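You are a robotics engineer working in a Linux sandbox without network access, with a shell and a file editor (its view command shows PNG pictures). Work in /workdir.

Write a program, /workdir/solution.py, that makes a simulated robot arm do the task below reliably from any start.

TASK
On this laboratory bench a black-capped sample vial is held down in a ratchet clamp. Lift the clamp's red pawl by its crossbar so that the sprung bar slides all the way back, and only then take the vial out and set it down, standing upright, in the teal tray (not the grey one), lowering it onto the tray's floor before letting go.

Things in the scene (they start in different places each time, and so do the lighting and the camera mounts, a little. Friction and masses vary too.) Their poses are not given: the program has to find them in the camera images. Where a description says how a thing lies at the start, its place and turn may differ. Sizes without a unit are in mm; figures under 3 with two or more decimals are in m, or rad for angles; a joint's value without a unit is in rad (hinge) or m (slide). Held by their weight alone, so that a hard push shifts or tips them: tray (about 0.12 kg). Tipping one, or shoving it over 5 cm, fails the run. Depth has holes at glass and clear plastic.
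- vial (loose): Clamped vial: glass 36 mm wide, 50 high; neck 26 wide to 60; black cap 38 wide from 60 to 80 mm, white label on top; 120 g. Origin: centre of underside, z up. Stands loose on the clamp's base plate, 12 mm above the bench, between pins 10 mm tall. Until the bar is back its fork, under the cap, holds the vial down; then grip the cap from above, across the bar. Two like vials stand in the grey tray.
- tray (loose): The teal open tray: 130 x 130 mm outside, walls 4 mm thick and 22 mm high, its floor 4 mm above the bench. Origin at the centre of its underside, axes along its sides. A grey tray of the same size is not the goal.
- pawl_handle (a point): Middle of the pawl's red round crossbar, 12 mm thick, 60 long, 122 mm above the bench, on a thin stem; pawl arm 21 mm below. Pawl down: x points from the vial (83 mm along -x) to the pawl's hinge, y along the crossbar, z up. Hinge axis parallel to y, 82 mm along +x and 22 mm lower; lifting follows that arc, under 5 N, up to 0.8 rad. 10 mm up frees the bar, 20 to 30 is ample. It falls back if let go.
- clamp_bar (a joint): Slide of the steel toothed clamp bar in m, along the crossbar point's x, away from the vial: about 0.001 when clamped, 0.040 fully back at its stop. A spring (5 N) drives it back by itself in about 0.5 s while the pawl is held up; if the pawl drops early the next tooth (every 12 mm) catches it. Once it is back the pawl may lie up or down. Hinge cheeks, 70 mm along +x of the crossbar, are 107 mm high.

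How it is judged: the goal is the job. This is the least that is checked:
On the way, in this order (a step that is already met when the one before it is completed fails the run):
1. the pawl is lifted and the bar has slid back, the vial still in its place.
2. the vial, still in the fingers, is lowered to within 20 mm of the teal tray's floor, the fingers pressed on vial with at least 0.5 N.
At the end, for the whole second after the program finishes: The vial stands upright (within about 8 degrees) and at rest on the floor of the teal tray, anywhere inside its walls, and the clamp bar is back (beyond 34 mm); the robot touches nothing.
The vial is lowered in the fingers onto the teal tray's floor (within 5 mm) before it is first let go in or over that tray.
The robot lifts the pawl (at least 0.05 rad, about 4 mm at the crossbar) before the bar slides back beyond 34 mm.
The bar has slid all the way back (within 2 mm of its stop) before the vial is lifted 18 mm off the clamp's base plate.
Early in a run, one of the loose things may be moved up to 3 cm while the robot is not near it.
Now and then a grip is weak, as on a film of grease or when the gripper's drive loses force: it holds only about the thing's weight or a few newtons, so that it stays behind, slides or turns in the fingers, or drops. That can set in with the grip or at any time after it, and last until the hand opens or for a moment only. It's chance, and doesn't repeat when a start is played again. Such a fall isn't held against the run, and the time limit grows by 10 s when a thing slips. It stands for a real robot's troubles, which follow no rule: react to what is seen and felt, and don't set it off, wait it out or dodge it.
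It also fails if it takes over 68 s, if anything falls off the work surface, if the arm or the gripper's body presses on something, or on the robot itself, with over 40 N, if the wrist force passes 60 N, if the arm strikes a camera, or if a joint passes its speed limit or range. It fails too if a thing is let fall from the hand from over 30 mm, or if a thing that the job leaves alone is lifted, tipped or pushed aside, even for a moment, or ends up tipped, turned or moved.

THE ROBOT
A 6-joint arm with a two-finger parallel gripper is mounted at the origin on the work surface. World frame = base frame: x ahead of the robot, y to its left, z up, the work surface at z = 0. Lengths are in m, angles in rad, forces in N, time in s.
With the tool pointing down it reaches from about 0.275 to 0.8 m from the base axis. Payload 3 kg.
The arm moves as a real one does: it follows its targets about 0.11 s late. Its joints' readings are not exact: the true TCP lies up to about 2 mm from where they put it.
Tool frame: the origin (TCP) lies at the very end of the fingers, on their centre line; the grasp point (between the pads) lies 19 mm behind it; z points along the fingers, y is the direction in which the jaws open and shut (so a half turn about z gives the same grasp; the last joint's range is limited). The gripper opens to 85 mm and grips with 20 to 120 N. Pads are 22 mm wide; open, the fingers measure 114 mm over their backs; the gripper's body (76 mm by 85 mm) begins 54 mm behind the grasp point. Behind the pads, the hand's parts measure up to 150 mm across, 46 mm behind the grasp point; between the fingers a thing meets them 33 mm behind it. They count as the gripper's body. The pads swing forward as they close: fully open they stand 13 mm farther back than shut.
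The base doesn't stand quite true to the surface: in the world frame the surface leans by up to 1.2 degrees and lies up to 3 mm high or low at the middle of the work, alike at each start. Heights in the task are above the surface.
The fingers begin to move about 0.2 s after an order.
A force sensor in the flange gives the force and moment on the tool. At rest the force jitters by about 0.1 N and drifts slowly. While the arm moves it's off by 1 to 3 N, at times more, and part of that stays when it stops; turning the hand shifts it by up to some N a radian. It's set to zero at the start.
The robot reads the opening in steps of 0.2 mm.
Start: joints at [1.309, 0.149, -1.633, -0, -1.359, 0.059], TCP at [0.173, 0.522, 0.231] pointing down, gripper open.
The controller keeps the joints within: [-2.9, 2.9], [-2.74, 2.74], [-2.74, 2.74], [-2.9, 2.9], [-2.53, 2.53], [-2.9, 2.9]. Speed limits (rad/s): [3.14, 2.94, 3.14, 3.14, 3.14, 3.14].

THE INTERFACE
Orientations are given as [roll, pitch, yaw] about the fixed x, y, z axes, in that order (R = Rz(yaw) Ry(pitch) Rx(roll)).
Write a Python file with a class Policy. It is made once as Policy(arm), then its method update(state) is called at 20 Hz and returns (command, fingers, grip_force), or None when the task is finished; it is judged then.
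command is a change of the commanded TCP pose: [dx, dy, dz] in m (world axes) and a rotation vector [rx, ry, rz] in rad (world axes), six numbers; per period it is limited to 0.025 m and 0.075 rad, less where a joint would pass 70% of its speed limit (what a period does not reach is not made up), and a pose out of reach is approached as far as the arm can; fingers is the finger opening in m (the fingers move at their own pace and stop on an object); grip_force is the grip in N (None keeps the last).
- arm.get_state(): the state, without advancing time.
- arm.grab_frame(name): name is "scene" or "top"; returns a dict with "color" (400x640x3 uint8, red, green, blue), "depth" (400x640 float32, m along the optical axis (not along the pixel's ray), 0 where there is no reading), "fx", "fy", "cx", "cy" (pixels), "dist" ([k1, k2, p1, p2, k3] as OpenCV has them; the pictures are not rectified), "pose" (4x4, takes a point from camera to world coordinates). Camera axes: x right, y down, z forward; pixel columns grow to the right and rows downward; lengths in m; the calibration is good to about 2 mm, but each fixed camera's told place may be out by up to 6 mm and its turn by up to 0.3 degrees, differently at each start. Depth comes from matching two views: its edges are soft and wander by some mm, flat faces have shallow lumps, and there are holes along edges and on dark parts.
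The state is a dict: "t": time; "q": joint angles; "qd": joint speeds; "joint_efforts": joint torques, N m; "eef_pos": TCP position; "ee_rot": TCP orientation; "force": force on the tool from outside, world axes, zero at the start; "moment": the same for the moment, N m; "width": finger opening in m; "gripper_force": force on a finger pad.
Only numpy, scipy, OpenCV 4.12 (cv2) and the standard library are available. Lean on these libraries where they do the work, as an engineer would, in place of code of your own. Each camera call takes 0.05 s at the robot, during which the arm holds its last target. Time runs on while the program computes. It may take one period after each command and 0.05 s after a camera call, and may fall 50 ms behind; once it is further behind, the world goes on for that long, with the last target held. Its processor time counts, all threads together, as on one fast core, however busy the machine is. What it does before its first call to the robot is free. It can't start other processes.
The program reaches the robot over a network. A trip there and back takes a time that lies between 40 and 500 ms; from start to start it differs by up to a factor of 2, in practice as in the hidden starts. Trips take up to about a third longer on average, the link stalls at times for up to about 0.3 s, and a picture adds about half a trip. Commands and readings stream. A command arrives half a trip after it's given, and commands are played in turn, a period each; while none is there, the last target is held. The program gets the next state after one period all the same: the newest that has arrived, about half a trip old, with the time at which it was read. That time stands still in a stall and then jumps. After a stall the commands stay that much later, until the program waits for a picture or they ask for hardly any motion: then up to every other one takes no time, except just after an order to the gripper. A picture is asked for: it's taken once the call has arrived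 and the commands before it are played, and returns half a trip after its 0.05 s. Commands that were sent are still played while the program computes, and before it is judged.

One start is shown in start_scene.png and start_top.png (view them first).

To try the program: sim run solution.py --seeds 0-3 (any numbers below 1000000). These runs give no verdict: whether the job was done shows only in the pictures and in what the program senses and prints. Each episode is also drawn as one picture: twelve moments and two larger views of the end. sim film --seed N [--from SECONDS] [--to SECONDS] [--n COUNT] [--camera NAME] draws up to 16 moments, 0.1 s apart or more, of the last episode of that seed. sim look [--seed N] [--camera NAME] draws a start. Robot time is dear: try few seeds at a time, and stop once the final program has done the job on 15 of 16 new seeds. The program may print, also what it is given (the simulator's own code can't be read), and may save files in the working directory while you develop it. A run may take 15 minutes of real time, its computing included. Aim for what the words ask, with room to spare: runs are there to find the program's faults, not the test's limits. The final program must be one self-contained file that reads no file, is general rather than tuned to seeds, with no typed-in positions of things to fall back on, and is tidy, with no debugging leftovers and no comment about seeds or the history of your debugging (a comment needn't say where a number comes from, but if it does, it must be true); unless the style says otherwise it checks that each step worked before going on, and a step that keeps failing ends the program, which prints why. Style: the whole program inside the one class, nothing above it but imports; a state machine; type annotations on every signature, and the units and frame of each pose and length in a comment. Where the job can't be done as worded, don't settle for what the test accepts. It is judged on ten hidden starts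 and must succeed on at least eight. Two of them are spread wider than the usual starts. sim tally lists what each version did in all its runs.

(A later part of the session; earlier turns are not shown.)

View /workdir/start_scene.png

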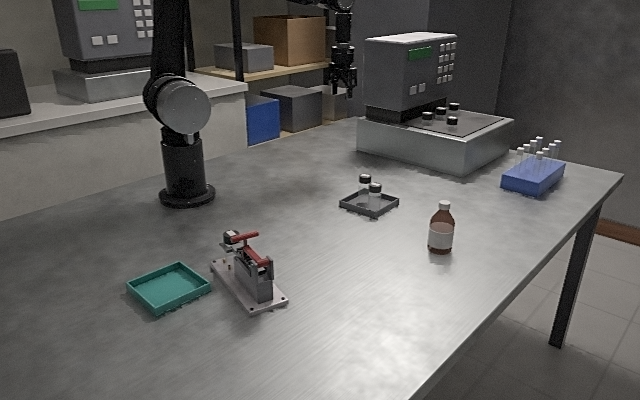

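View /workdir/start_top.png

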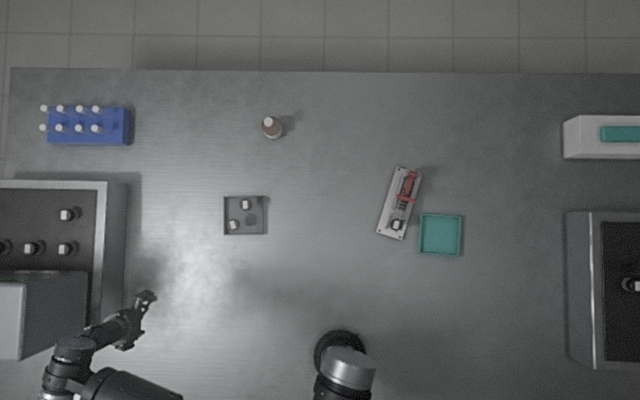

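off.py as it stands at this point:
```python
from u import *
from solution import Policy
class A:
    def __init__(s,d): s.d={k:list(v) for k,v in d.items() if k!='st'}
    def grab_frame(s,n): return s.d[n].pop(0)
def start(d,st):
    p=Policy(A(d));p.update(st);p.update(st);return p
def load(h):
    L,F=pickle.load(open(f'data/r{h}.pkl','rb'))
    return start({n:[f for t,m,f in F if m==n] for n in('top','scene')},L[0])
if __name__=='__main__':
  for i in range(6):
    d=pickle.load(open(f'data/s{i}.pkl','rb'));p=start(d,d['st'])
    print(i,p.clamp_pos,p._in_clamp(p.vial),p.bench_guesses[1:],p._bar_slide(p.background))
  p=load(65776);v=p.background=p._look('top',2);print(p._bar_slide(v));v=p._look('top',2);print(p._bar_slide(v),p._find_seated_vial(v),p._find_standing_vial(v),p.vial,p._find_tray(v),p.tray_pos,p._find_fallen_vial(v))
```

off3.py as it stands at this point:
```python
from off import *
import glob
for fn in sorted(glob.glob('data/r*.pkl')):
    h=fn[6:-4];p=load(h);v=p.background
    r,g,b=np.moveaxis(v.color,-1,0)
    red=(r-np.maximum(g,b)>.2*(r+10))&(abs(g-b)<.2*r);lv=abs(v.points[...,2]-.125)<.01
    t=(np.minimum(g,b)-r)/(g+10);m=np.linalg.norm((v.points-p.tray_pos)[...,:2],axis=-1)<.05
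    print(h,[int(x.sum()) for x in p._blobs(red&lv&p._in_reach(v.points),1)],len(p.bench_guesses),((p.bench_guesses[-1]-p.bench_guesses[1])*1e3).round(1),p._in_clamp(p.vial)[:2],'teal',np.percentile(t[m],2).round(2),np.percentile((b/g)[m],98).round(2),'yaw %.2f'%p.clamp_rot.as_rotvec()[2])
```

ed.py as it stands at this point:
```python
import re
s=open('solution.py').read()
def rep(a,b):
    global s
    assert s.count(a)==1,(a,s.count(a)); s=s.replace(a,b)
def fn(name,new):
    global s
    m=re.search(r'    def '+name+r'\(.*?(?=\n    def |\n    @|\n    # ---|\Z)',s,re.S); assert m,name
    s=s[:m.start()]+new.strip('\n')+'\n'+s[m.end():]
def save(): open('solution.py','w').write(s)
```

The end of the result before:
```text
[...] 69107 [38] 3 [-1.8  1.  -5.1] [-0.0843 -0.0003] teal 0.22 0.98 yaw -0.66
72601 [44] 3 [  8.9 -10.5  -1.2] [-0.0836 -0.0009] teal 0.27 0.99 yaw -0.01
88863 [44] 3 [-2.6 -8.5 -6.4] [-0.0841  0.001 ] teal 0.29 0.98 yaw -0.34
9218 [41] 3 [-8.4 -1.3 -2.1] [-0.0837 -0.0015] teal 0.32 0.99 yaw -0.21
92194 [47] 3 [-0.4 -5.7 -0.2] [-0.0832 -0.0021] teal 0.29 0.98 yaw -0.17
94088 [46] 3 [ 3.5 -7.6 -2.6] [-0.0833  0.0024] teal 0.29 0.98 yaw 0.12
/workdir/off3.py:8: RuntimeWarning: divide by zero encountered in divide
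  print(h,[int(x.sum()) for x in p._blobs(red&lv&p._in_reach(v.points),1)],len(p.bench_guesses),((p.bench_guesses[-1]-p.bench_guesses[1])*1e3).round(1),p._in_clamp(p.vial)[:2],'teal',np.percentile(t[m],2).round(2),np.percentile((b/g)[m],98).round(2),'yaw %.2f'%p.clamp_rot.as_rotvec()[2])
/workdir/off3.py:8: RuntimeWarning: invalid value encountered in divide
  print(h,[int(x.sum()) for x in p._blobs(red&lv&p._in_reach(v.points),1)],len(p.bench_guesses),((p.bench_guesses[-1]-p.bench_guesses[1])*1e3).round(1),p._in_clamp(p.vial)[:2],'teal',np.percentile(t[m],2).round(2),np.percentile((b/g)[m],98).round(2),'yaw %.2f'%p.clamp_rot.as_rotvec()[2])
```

```bash
cd /workdir; cat > off3.py <<'E'
from off import *
import glob
for fn in sorted(glob.glob('data/r*.pkl')):
    h=fn[6:-4];p=load(h);v=p.background
    r,g,b=np.moveaxis(v.color,-1,0)
    t=np.minimum(g,b)-r;d=np.linalg.norm((v.points-p.tray_pos)[...,:2],axis=-1);m=d<.05
    o=(d>.11)&p._in_reach(v.points)&(abs(v.points[...,2])<.02)
    print(h,np.percentile(t[m],[2,50]),np.median(v.color[m],0),'bench',np.percentile(t[o],[50,99.9]),np.percentile((t/(g+10))[o],99.9).round(3))
    if h=='37971': cv2.imwrite('a.png',cv2.resize(v.color[...,::-1].astype('u1'),None,fx=2,fy=2))
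E
python off3.py
```

View /workdir/a.png

```text
3505 [34. 39.] [ 66.5 107.5 105.5] bench [2.5 5. ] 0.046
37971 [21.  25.5] [ 96.5 123.5 122. ] bench [3.5 6. ] 0.052
39636 [36.5 40.5] [ 77.5 121.  118. ] bench [-2.   1.5] 0.012
5180 [36. 40.] [ 75.5 118.5 115.5] bench [-2.  1.] 0.009
5196 [35. 37.] [ 79.5 119.  117. ] bench [0.  2.5] 0.024
59512 [42. 45.] [ 87.  133.5 132. ] bench [1.  2.5] 0.03
63738 [24.14 31.  ] [ 74.5 106.5 105. ] bench [1.  2.5] 0.029
64197 [35.5 39. ] [ 90.5 131.5 129.5] bench [-2.  2.] 0.023
65368 [35.5 39.5] [ 73.5 116.5 113. ] bench [1. 2.] 0.024
65776 [34.  40.5] [ 79.5 123.5 120.5] bench [1. 2.] 0.023
69107 [27.5 30. ] [ 81.5 114.5 111.5] bench [0. 1.] 0.013
72601 [39. 42.] [ 92.5 136.  134.5] bench [1.  3.5] 0.027
88863 [29.  35.5] [ 63.5 100.5  98.5] bench [2.5 5. ] 0.048
9218 [30.44 39.  ] [ 64.5 105.5 104. ] bench [0.5 2. ] 0.02
92194 [34.5 40. ] [ 79.5 122.  119.5] bench [-1.5  3.5] 0.03
94088 [35.5 41. ] [ 78.5 123.  119.5] bench [3. 5.] 0.041
```

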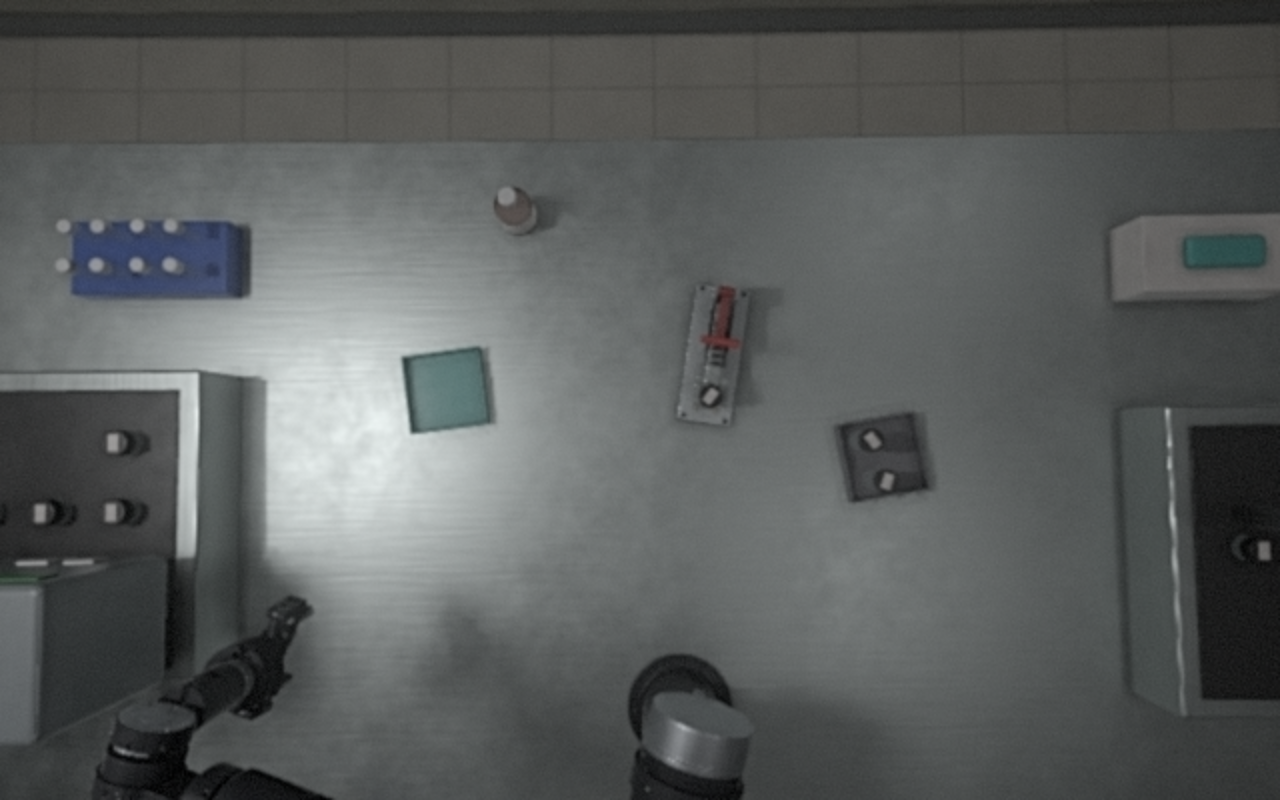

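```bash
cd /workdir; python - <<'E'
from ed import *
fn('_find_tray','''
    def _find_tray(self, view: View) -> bool:
        """Sets the tray's pose from a low teal square of its size."""
        r, g, b = np.moveaxis(view.color, -1, 0)
        plane = self._on_plane(view, self.TRAY_RIM)
        possible = (b < 1.15 * g) & self._in_reach(plane) & ~(view.points[..., 2] > 0.04)
        for tint in (17, 12, 8):  # grey levels; glare washes the colour out
            for blob in self._blobs(possible & (np.minimum(g, b) - r > tint), 500):
                middle, sides, angle = cv2.minAreaRect(plane[blob][:, :2].astype(np.float32))
                if np.allclose(sides, self.TRAY_WIDTH, atol=0.02):
                    self.tray_pos = np.r_[middle, self.TRAY_FLOOR]
                    self.tray_rot = Rotation.from_euler("z", angle, degrees=True)
                    return True
        return False
''')
fn('_find_crossbar','''
    def _find_crossbar(self, view: View) -> Optional[np.ndarray]:
        """The middle of the red crossbar with the pawl down, m, bench frame."""
        r, g, b = np.moveaxis(view.color, -1, 0)
        level = np.abs(view.points[..., 2] - self.CROSSBAR_HEIGHT - 0.003) < 0.010
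        plane = self._on_plane(view, self.CROSSBAR_HEIGHT)
        for saturation in (0.2, 0.12):  # glare washes the colour out
            red = (r - np.maximum(g, b) > saturation * (r + 10)) & (np.abs(g - b) < 0.2 * r)
            for blob in self._blobs(red & level & self._in_reach(view.points), 10):
                middle = plane[blob].mean(axis=0)  # m, bench frame
                axes = np.linalg.eigh(np.cov(plane[blob][:, :2].T))[1]
                across, along = np.abs((plane[red] - middle)[:, :2] @ axes).T  # m
                bar = plane[red][(across < 0.014) & (along < 0.05)]  # m, bench frame
                if 0.75 < np.ptp(bar[:, :2] @ axes[:, 1]) / self.CROSSBAR_LENGTH < 1.5:
                    return bar.mean(axis=0)
        return None
''')
save()
E
cat > off3.py <<'E'
from off import *
import glob
for fn in sorted(glob.glob('data/r*.pkl')):
    p=load(fn[6:-4]);print(fn,p.tray_pos,p.clamp_pos,len(p.bench_guesses))
E
python off3.py; sim run solution.py --seeds 100-107
```

```text
data/r3505.pkl [0.4676 0.3539 0.004 ] [0.6507 0.0884 0.    ] 3
data/r37971.pkl [0.527  0.3766 0.004 ] [ 0.5903 -0.061   0.    ] 3
data/r39636.pkl [ 0.488 -0.344  0.004] [0.5683 0.063  0.    ] 3
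data/r5180.pkl [0.6044 0.2982 0.004 ] [ 0.675  -0.0039  0.    ] 3
data/r5196.pkl [0.5708 0.3699 0.004 ] [0.5316 0.0633 0.    ] 3
data/r59512.pkl [0.4349 0.1783 0.004 ] [ 0.606  -0.0276  0.    ] 3
data/r63738.pkl [0.399  0.4163 0.004 ] [ 0.5195 -0.1539  0.    ] 3
data/r64197.pkl [ 0.3682 -0.2926  0.004 ] [ 0.5423 -0.0215  0.    ] 3
data/r65368.pkl [0.4356 0.3993 0.004 ] [ 0.5034 -0.1104  0.    ] 3
data/r65776.pkl [ 0.4812 -0.4123  0.004 ] [ 0.5668 -0.1097  0.    ] 3
data/r69107.pkl [0.4985 0.2303 0.004 ] [ 0.5254 -0.054   0.    ] 3
data/r72601.pkl [0.6012 0.2904 0.004 ] [ 0.6055 -0.0149  0.    ] 3
data/r88863.pkl [0.4238 0.3867 0.004 ] [0.5772 0.1229 0.    ] 3
data/r9218.pkl [ 0.507  -0.2044  0.004 ] [ 0.521  -0.0486  0.    ] 3
data/r92194.pkl [ 0.3369 -0.267   0.004 ] [ 0.5256 -0.0453  0.    ] 3
data/r94088.pkl [0.4996 0.365  0.004 ] [0.5728 0.2056 0.    ] 3
seed 100: ran (40.34 s, 0.13 s of it while the program computed)
  peaks (forces smoothed over 0.04 s; joint_speed as a share of its limit): {'wrist_N': 18.65, 'joint_speed': 0.25}
  printed:
    Done: the bar is back and the vial stands in the teal tray.
seed 101: ran (40.63 s, 0.07 s of it while the program computed)
  peaks (forces smoothed over 0.04 s; joint_speed as a share of its limit): {'wrist_N': 28.4, 'joint_speed': 0.27}
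  printed:
    Done: the bar is back and the vial stands in the teal tray.
seed 102: ran (40.28 s, 0.13 s of it while the program computed)
  peaks (forces smoothed over 0.04 s; joint_speed as a share of its limit): {'wrist_N': 21.56, 'joint_speed': 0.3}
  printed:
    Done: the bar is back and the vial stands in the teal tray.
seed 103: ran (38.73 s, 0.07 s of it while the program computed)
  peaks (forces smoothed over 0.04 s; joint_speed as a share of its limit): {'wrist_N': 34.04, 'joint_speed': 0.3}
  printed:
    Done: the bar is back and the vial stands in the teal tray.
seed 104: ran (38.15 s, 0.17 s of it while the program computed)
  peaks (forces smoothed over 0.04 s; joint_speed as a share of its limit): {'wrist_N': 38.63, 'joint_speed': 0.32}
  printed:
    Done: the bar is back and the vial stands in the teal tray.
seed 105: ran (37.56 s, 0.17 s of it while the program computed)
  peaks (forces smoothed over 0.04 s; joint_speed as a share of its limit): {'wrist_N': 28.05, 'joint_speed': 0.29}
  printed:
    Done: the bar is back and the vial stands in the teal tray.
seed 106: ran (50.84 s, 0.15 s of it while the program computed)
  peaks (forces smoothed over 0.04 s; joint_speed as a share of its limit): {'wrist_N': 18.19, 'joint_speed': 0.32}
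  printed:
    Trying again at 25.6 s: the vial slipped from the fingers.
    Done: the bar is back and the vial stands in the teal tray.
seed 107: ran (39.03 s, 0.23 s of it while the program computed)
  peaks (forces smoothed over 0.04 s; joint_speed as a share of its limit): {'wrist_N': 28.44, 'joint_speed': 0.29}
  printed:
    Done: the bar is back and the vial stands in the teal tray.
seed 100 drawn, picture: /workdir/pics/film_45_100.png
seed 101 drawn, picture: /workdir/pics/film_45_101.png
seed 102 drawn, picture: /workdir/pics/film_45_102.png
seed 103 drawn, picture: /workdir/pics/film_45_103.png
seed 104 drawn, picture: /workdir/pics/film_45_104.png
seed 105 drawn, picture: /workdir/pics/film_45_105.png
seed 106 drawn, picture: /workdir/pics/film_45_106.png
seed 107 drawn, picture: /workdir/pics/film_45_107.png
8 run
```

```bash
cd /workdir; sim run solution.py --seeds 108-115 | grep -v drawn; python - <<'E'
import cv2,glob,numpy as np
L=[]
for s in range(100,116):
    im=cv2.imread(sorted(glob.glob(f'pics/film_*_{s}.png'))[-1])[675+130:675+430,600:1080].copy()
    cv2.putText(im,str(s),(5,290),0,.8,(0,255,255),2);L.append(im)
cv2.imwrite('a.png',np.vstack([np.hstack(L[i:i+4]) for i in range(0,16,4)]))
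E
sim tally
```

View /workdir/a.png

View /workdir/pics/film_45_106.png

```text
seed 108: ran (38.56 s, 0.08 s of it while the program computed)
  peaks (forces smoothed over 0.04 s; joint_speed as a share of its limit): {'wrist_N': 24.05, 'joint_speed': 0.29}
  printed:
    Done: the bar is back and the vial stands in the teal tray.
seed 109: ran (39.49 s, 0.09 s of it while the program computed)
  peaks (forces smoothed over 0.04 s; joint_speed as a share of its limit): {'wrist_N': 24.87, 'joint_speed': 0.29}
  printed:
    Done: the bar is back and the vial stands in the teal tray.
seed 110: ran (41.13 s, 0.23 s of it while the program computed)
  peaks (forces smoothed over 0.04 s; joint_speed as a share of its limit): {'wrist_N': 39.36, 'joint_speed': 0.28}
  printed:
    Done: the bar is back and the vial stands in the teal tray.
seed 111: ran (38.66 s, 0.16 s of it while the program computed)
  peaks (forces smoothed over 0.04 s; joint_speed as a share of its limit): {'wrist_N': 21.04, 'joint_speed': 0.29}
  printed:
    Done: the bar is back and the vial stands in the teal tray.
seed 112: ran (40.57 s, 0.16 s of it while the program computed)
  peaks (forces smoothed over 0.04 s; joint_speed as a share of its limit): {'wrist_N': 27.45, 'joint_speed': 0.43}
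  printed:
    Done: the bar is back and the vial stands in the teal tray.
seed 113: ran (39.18 s, 0.17 s of it while the program computed)
  peaks (forces smoothed over 0.04 s; joint_speed as a share of its limit): {'wrist_N': 28.09, 'joint_speed': 0.27}
  printed:
    Done: the bar is back and the vial stands in the teal tray.
seed 114: ran (37.63 s, 0.07 s of it while the program computed)
  peaks (forces smoothed over 0.04 s; joint_speed as a share of its limit): {'wrist_N': 26.85, 'joint_speed': 0.28}
  printed:
    Done: the bar is back and the vial stands in the teal tray.
seed 115: ran (48.48 s, 0.09 s of it while the program computed)
  peaks (forces smoothed over 0.04 s; joint_speed as a share of its limit): {'wrist_N': 23.44, 'joint_speed': 0.29}
  printed:
    Trying again at 24.1 s: the vial slipped from the fingers.
    Done: the bar is back and the vial stands in the teal tray.
8 run
versions 1-6: 19 runs
version 7, devf.py: 1 runs, on seeds 0; peak wrist force 27 N, highest fall 7 mm, largest shift of a thing to be left alone 0 mm
version 8, dev.py: 8 runs, on seeds 10-17; peak wrist force 38 N, highest fall 0 mm, largest shift of a thing to be left alone 0 mm
version 9, devf.py: 1 runs, on seeds 7; peak wrist force 22 N, highest fall 0 mm, largest shift of a thing to be left alone 0 mm
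version 10, devf.py: 1 runs, on seeds 12; peak wrist force 20 N, highest fall 0 mm, largest shift of a thing to be left alone 0 mm
version 11, devf.py: 1 runs, on seeds 11; peak wrist force 20 N, highest fall 43 mm, largest shift of a thing to be left alone 0 mm
version 12, devf.py: 1 runs, on seeds 2; peak wrist force 37 N, highest fall 16 mm, largest shift of a thing to be left alone 0 mm
version 13, devf.py: 1 runs, on seeds 11; peak wrist force 20 N, highest fall 43 mm, largest shift of a thing to be left alone 0 mm
version 14, devf.py: 1 runs, on seeds 2; peak wrist force 38 N, highest fall 16 mm, largest shift of a thing to be left alone 0 mm
version 15, devf.py: 1 runs, on seeds 7; peak wrist force 25 N, highest fall 30 mm, largest shift of a thing to be left alone 0 mm
version 16, devf.py: 1 runs, on seeds 2; peak wrist force 35 N, highest fall 16 mm, largest shift of a thing to be left alone 0 mm
version 17, devf.py: 1 runs, on seeds 7; peak wrist force 35 N, highest fall 30 mm, largest shift of a thing to be left alone 0 mm
version 18, solution.py as it stands: 16 runs, on seeds 100-115; peak wrist force 39 N, highest fall 0 mm, largest shift of a thing to be left alone 0 mm
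```

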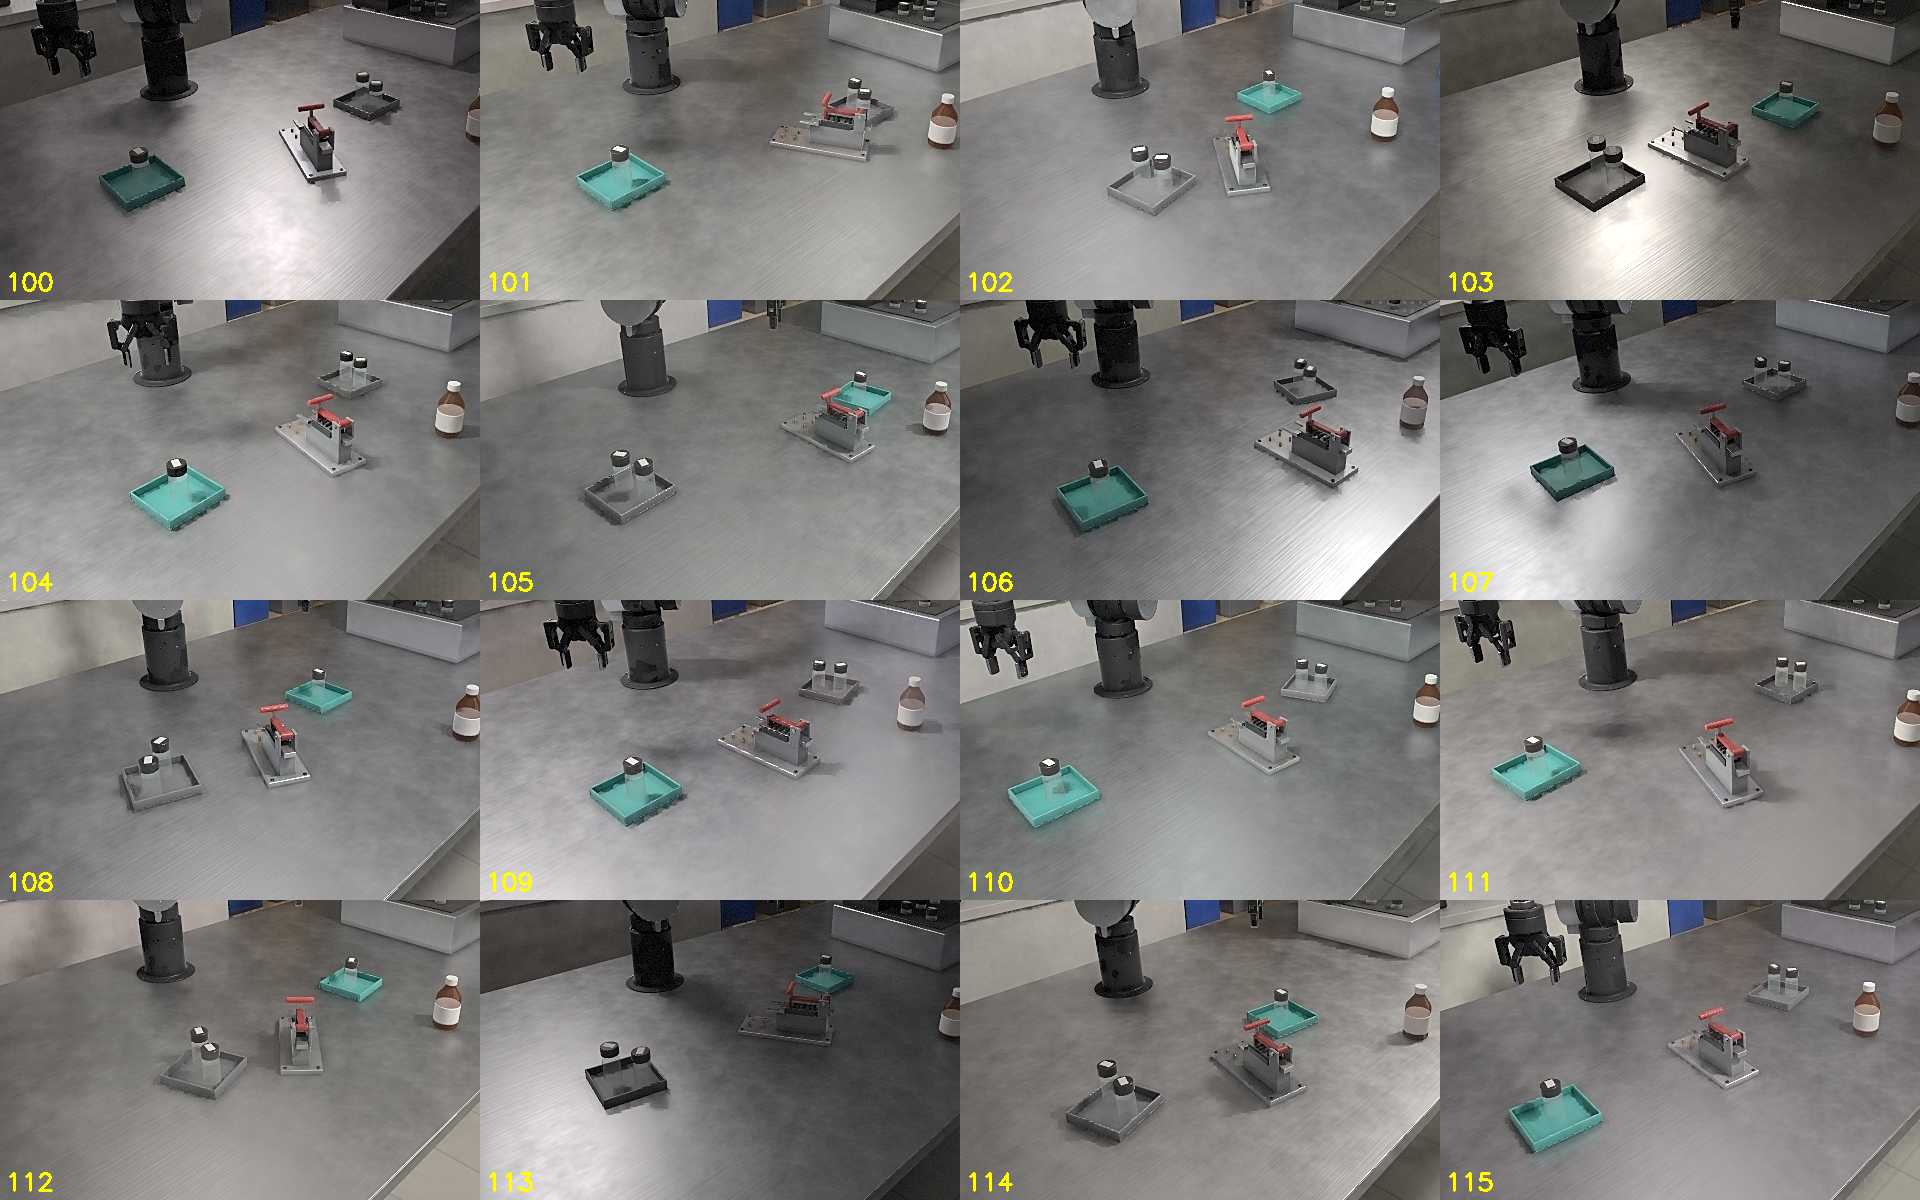

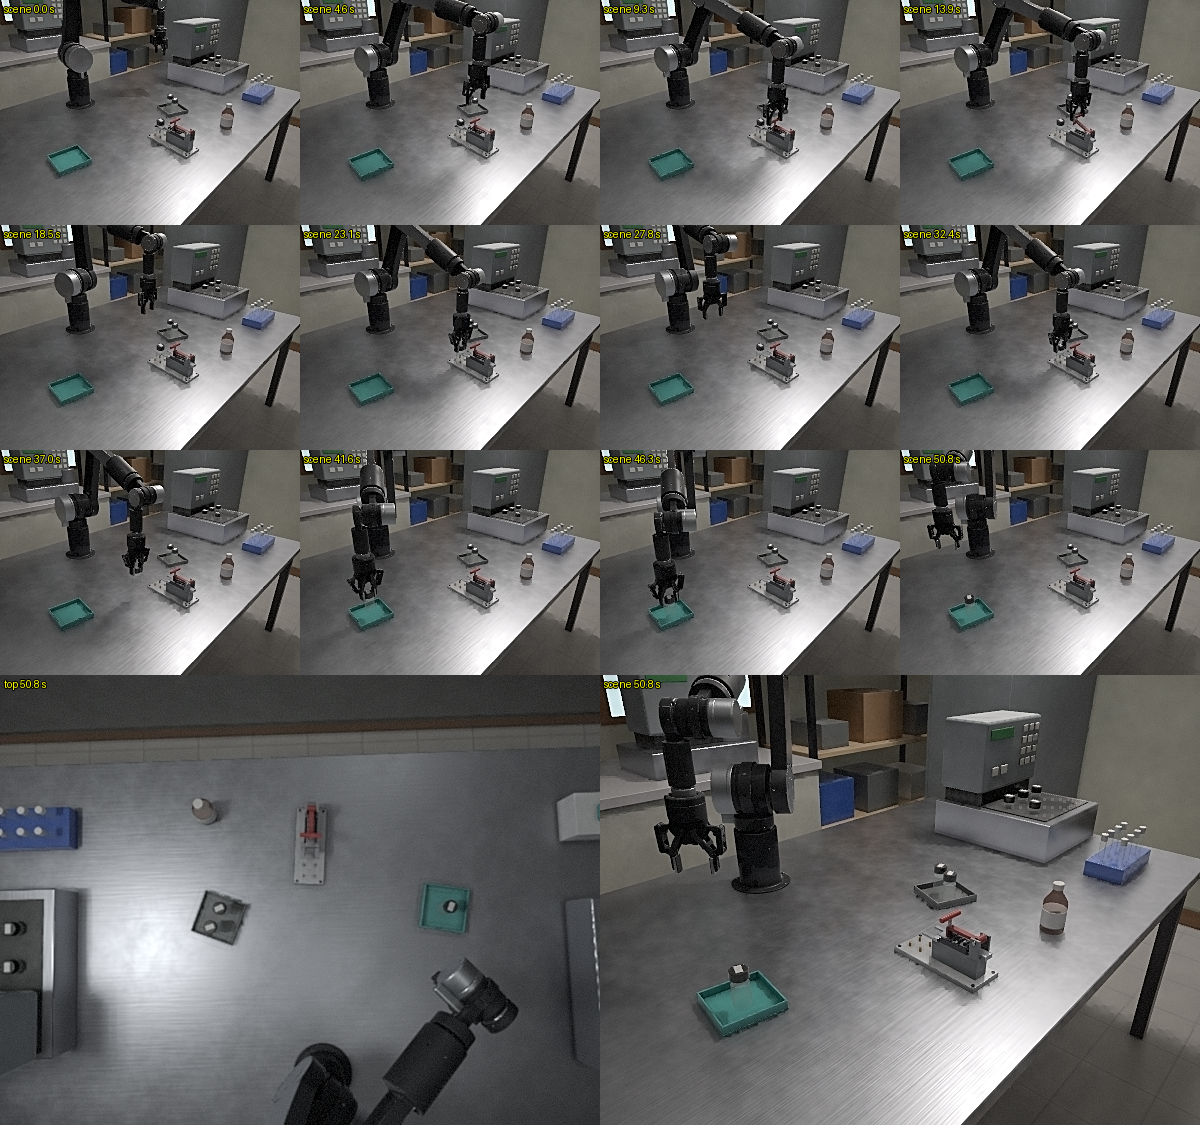

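```bash
cd /workdir; rm -rf data __pycache__ a.png b.png cap.py dev.py devf.py e1.py ed.py fault.py fr.py lg.py off.py off2.py off3.py tail.py u.py v.py; ls; sim tally | tail -1
```

```text
pics
solution.py
start_scene.png
start_top.png
version 18, solution.py as it stands: 16 runs, on seeds 100-115; peak wrist force 39 N, highest fall 0 mm, largest shift of a thing to be left alone 0 mm
```

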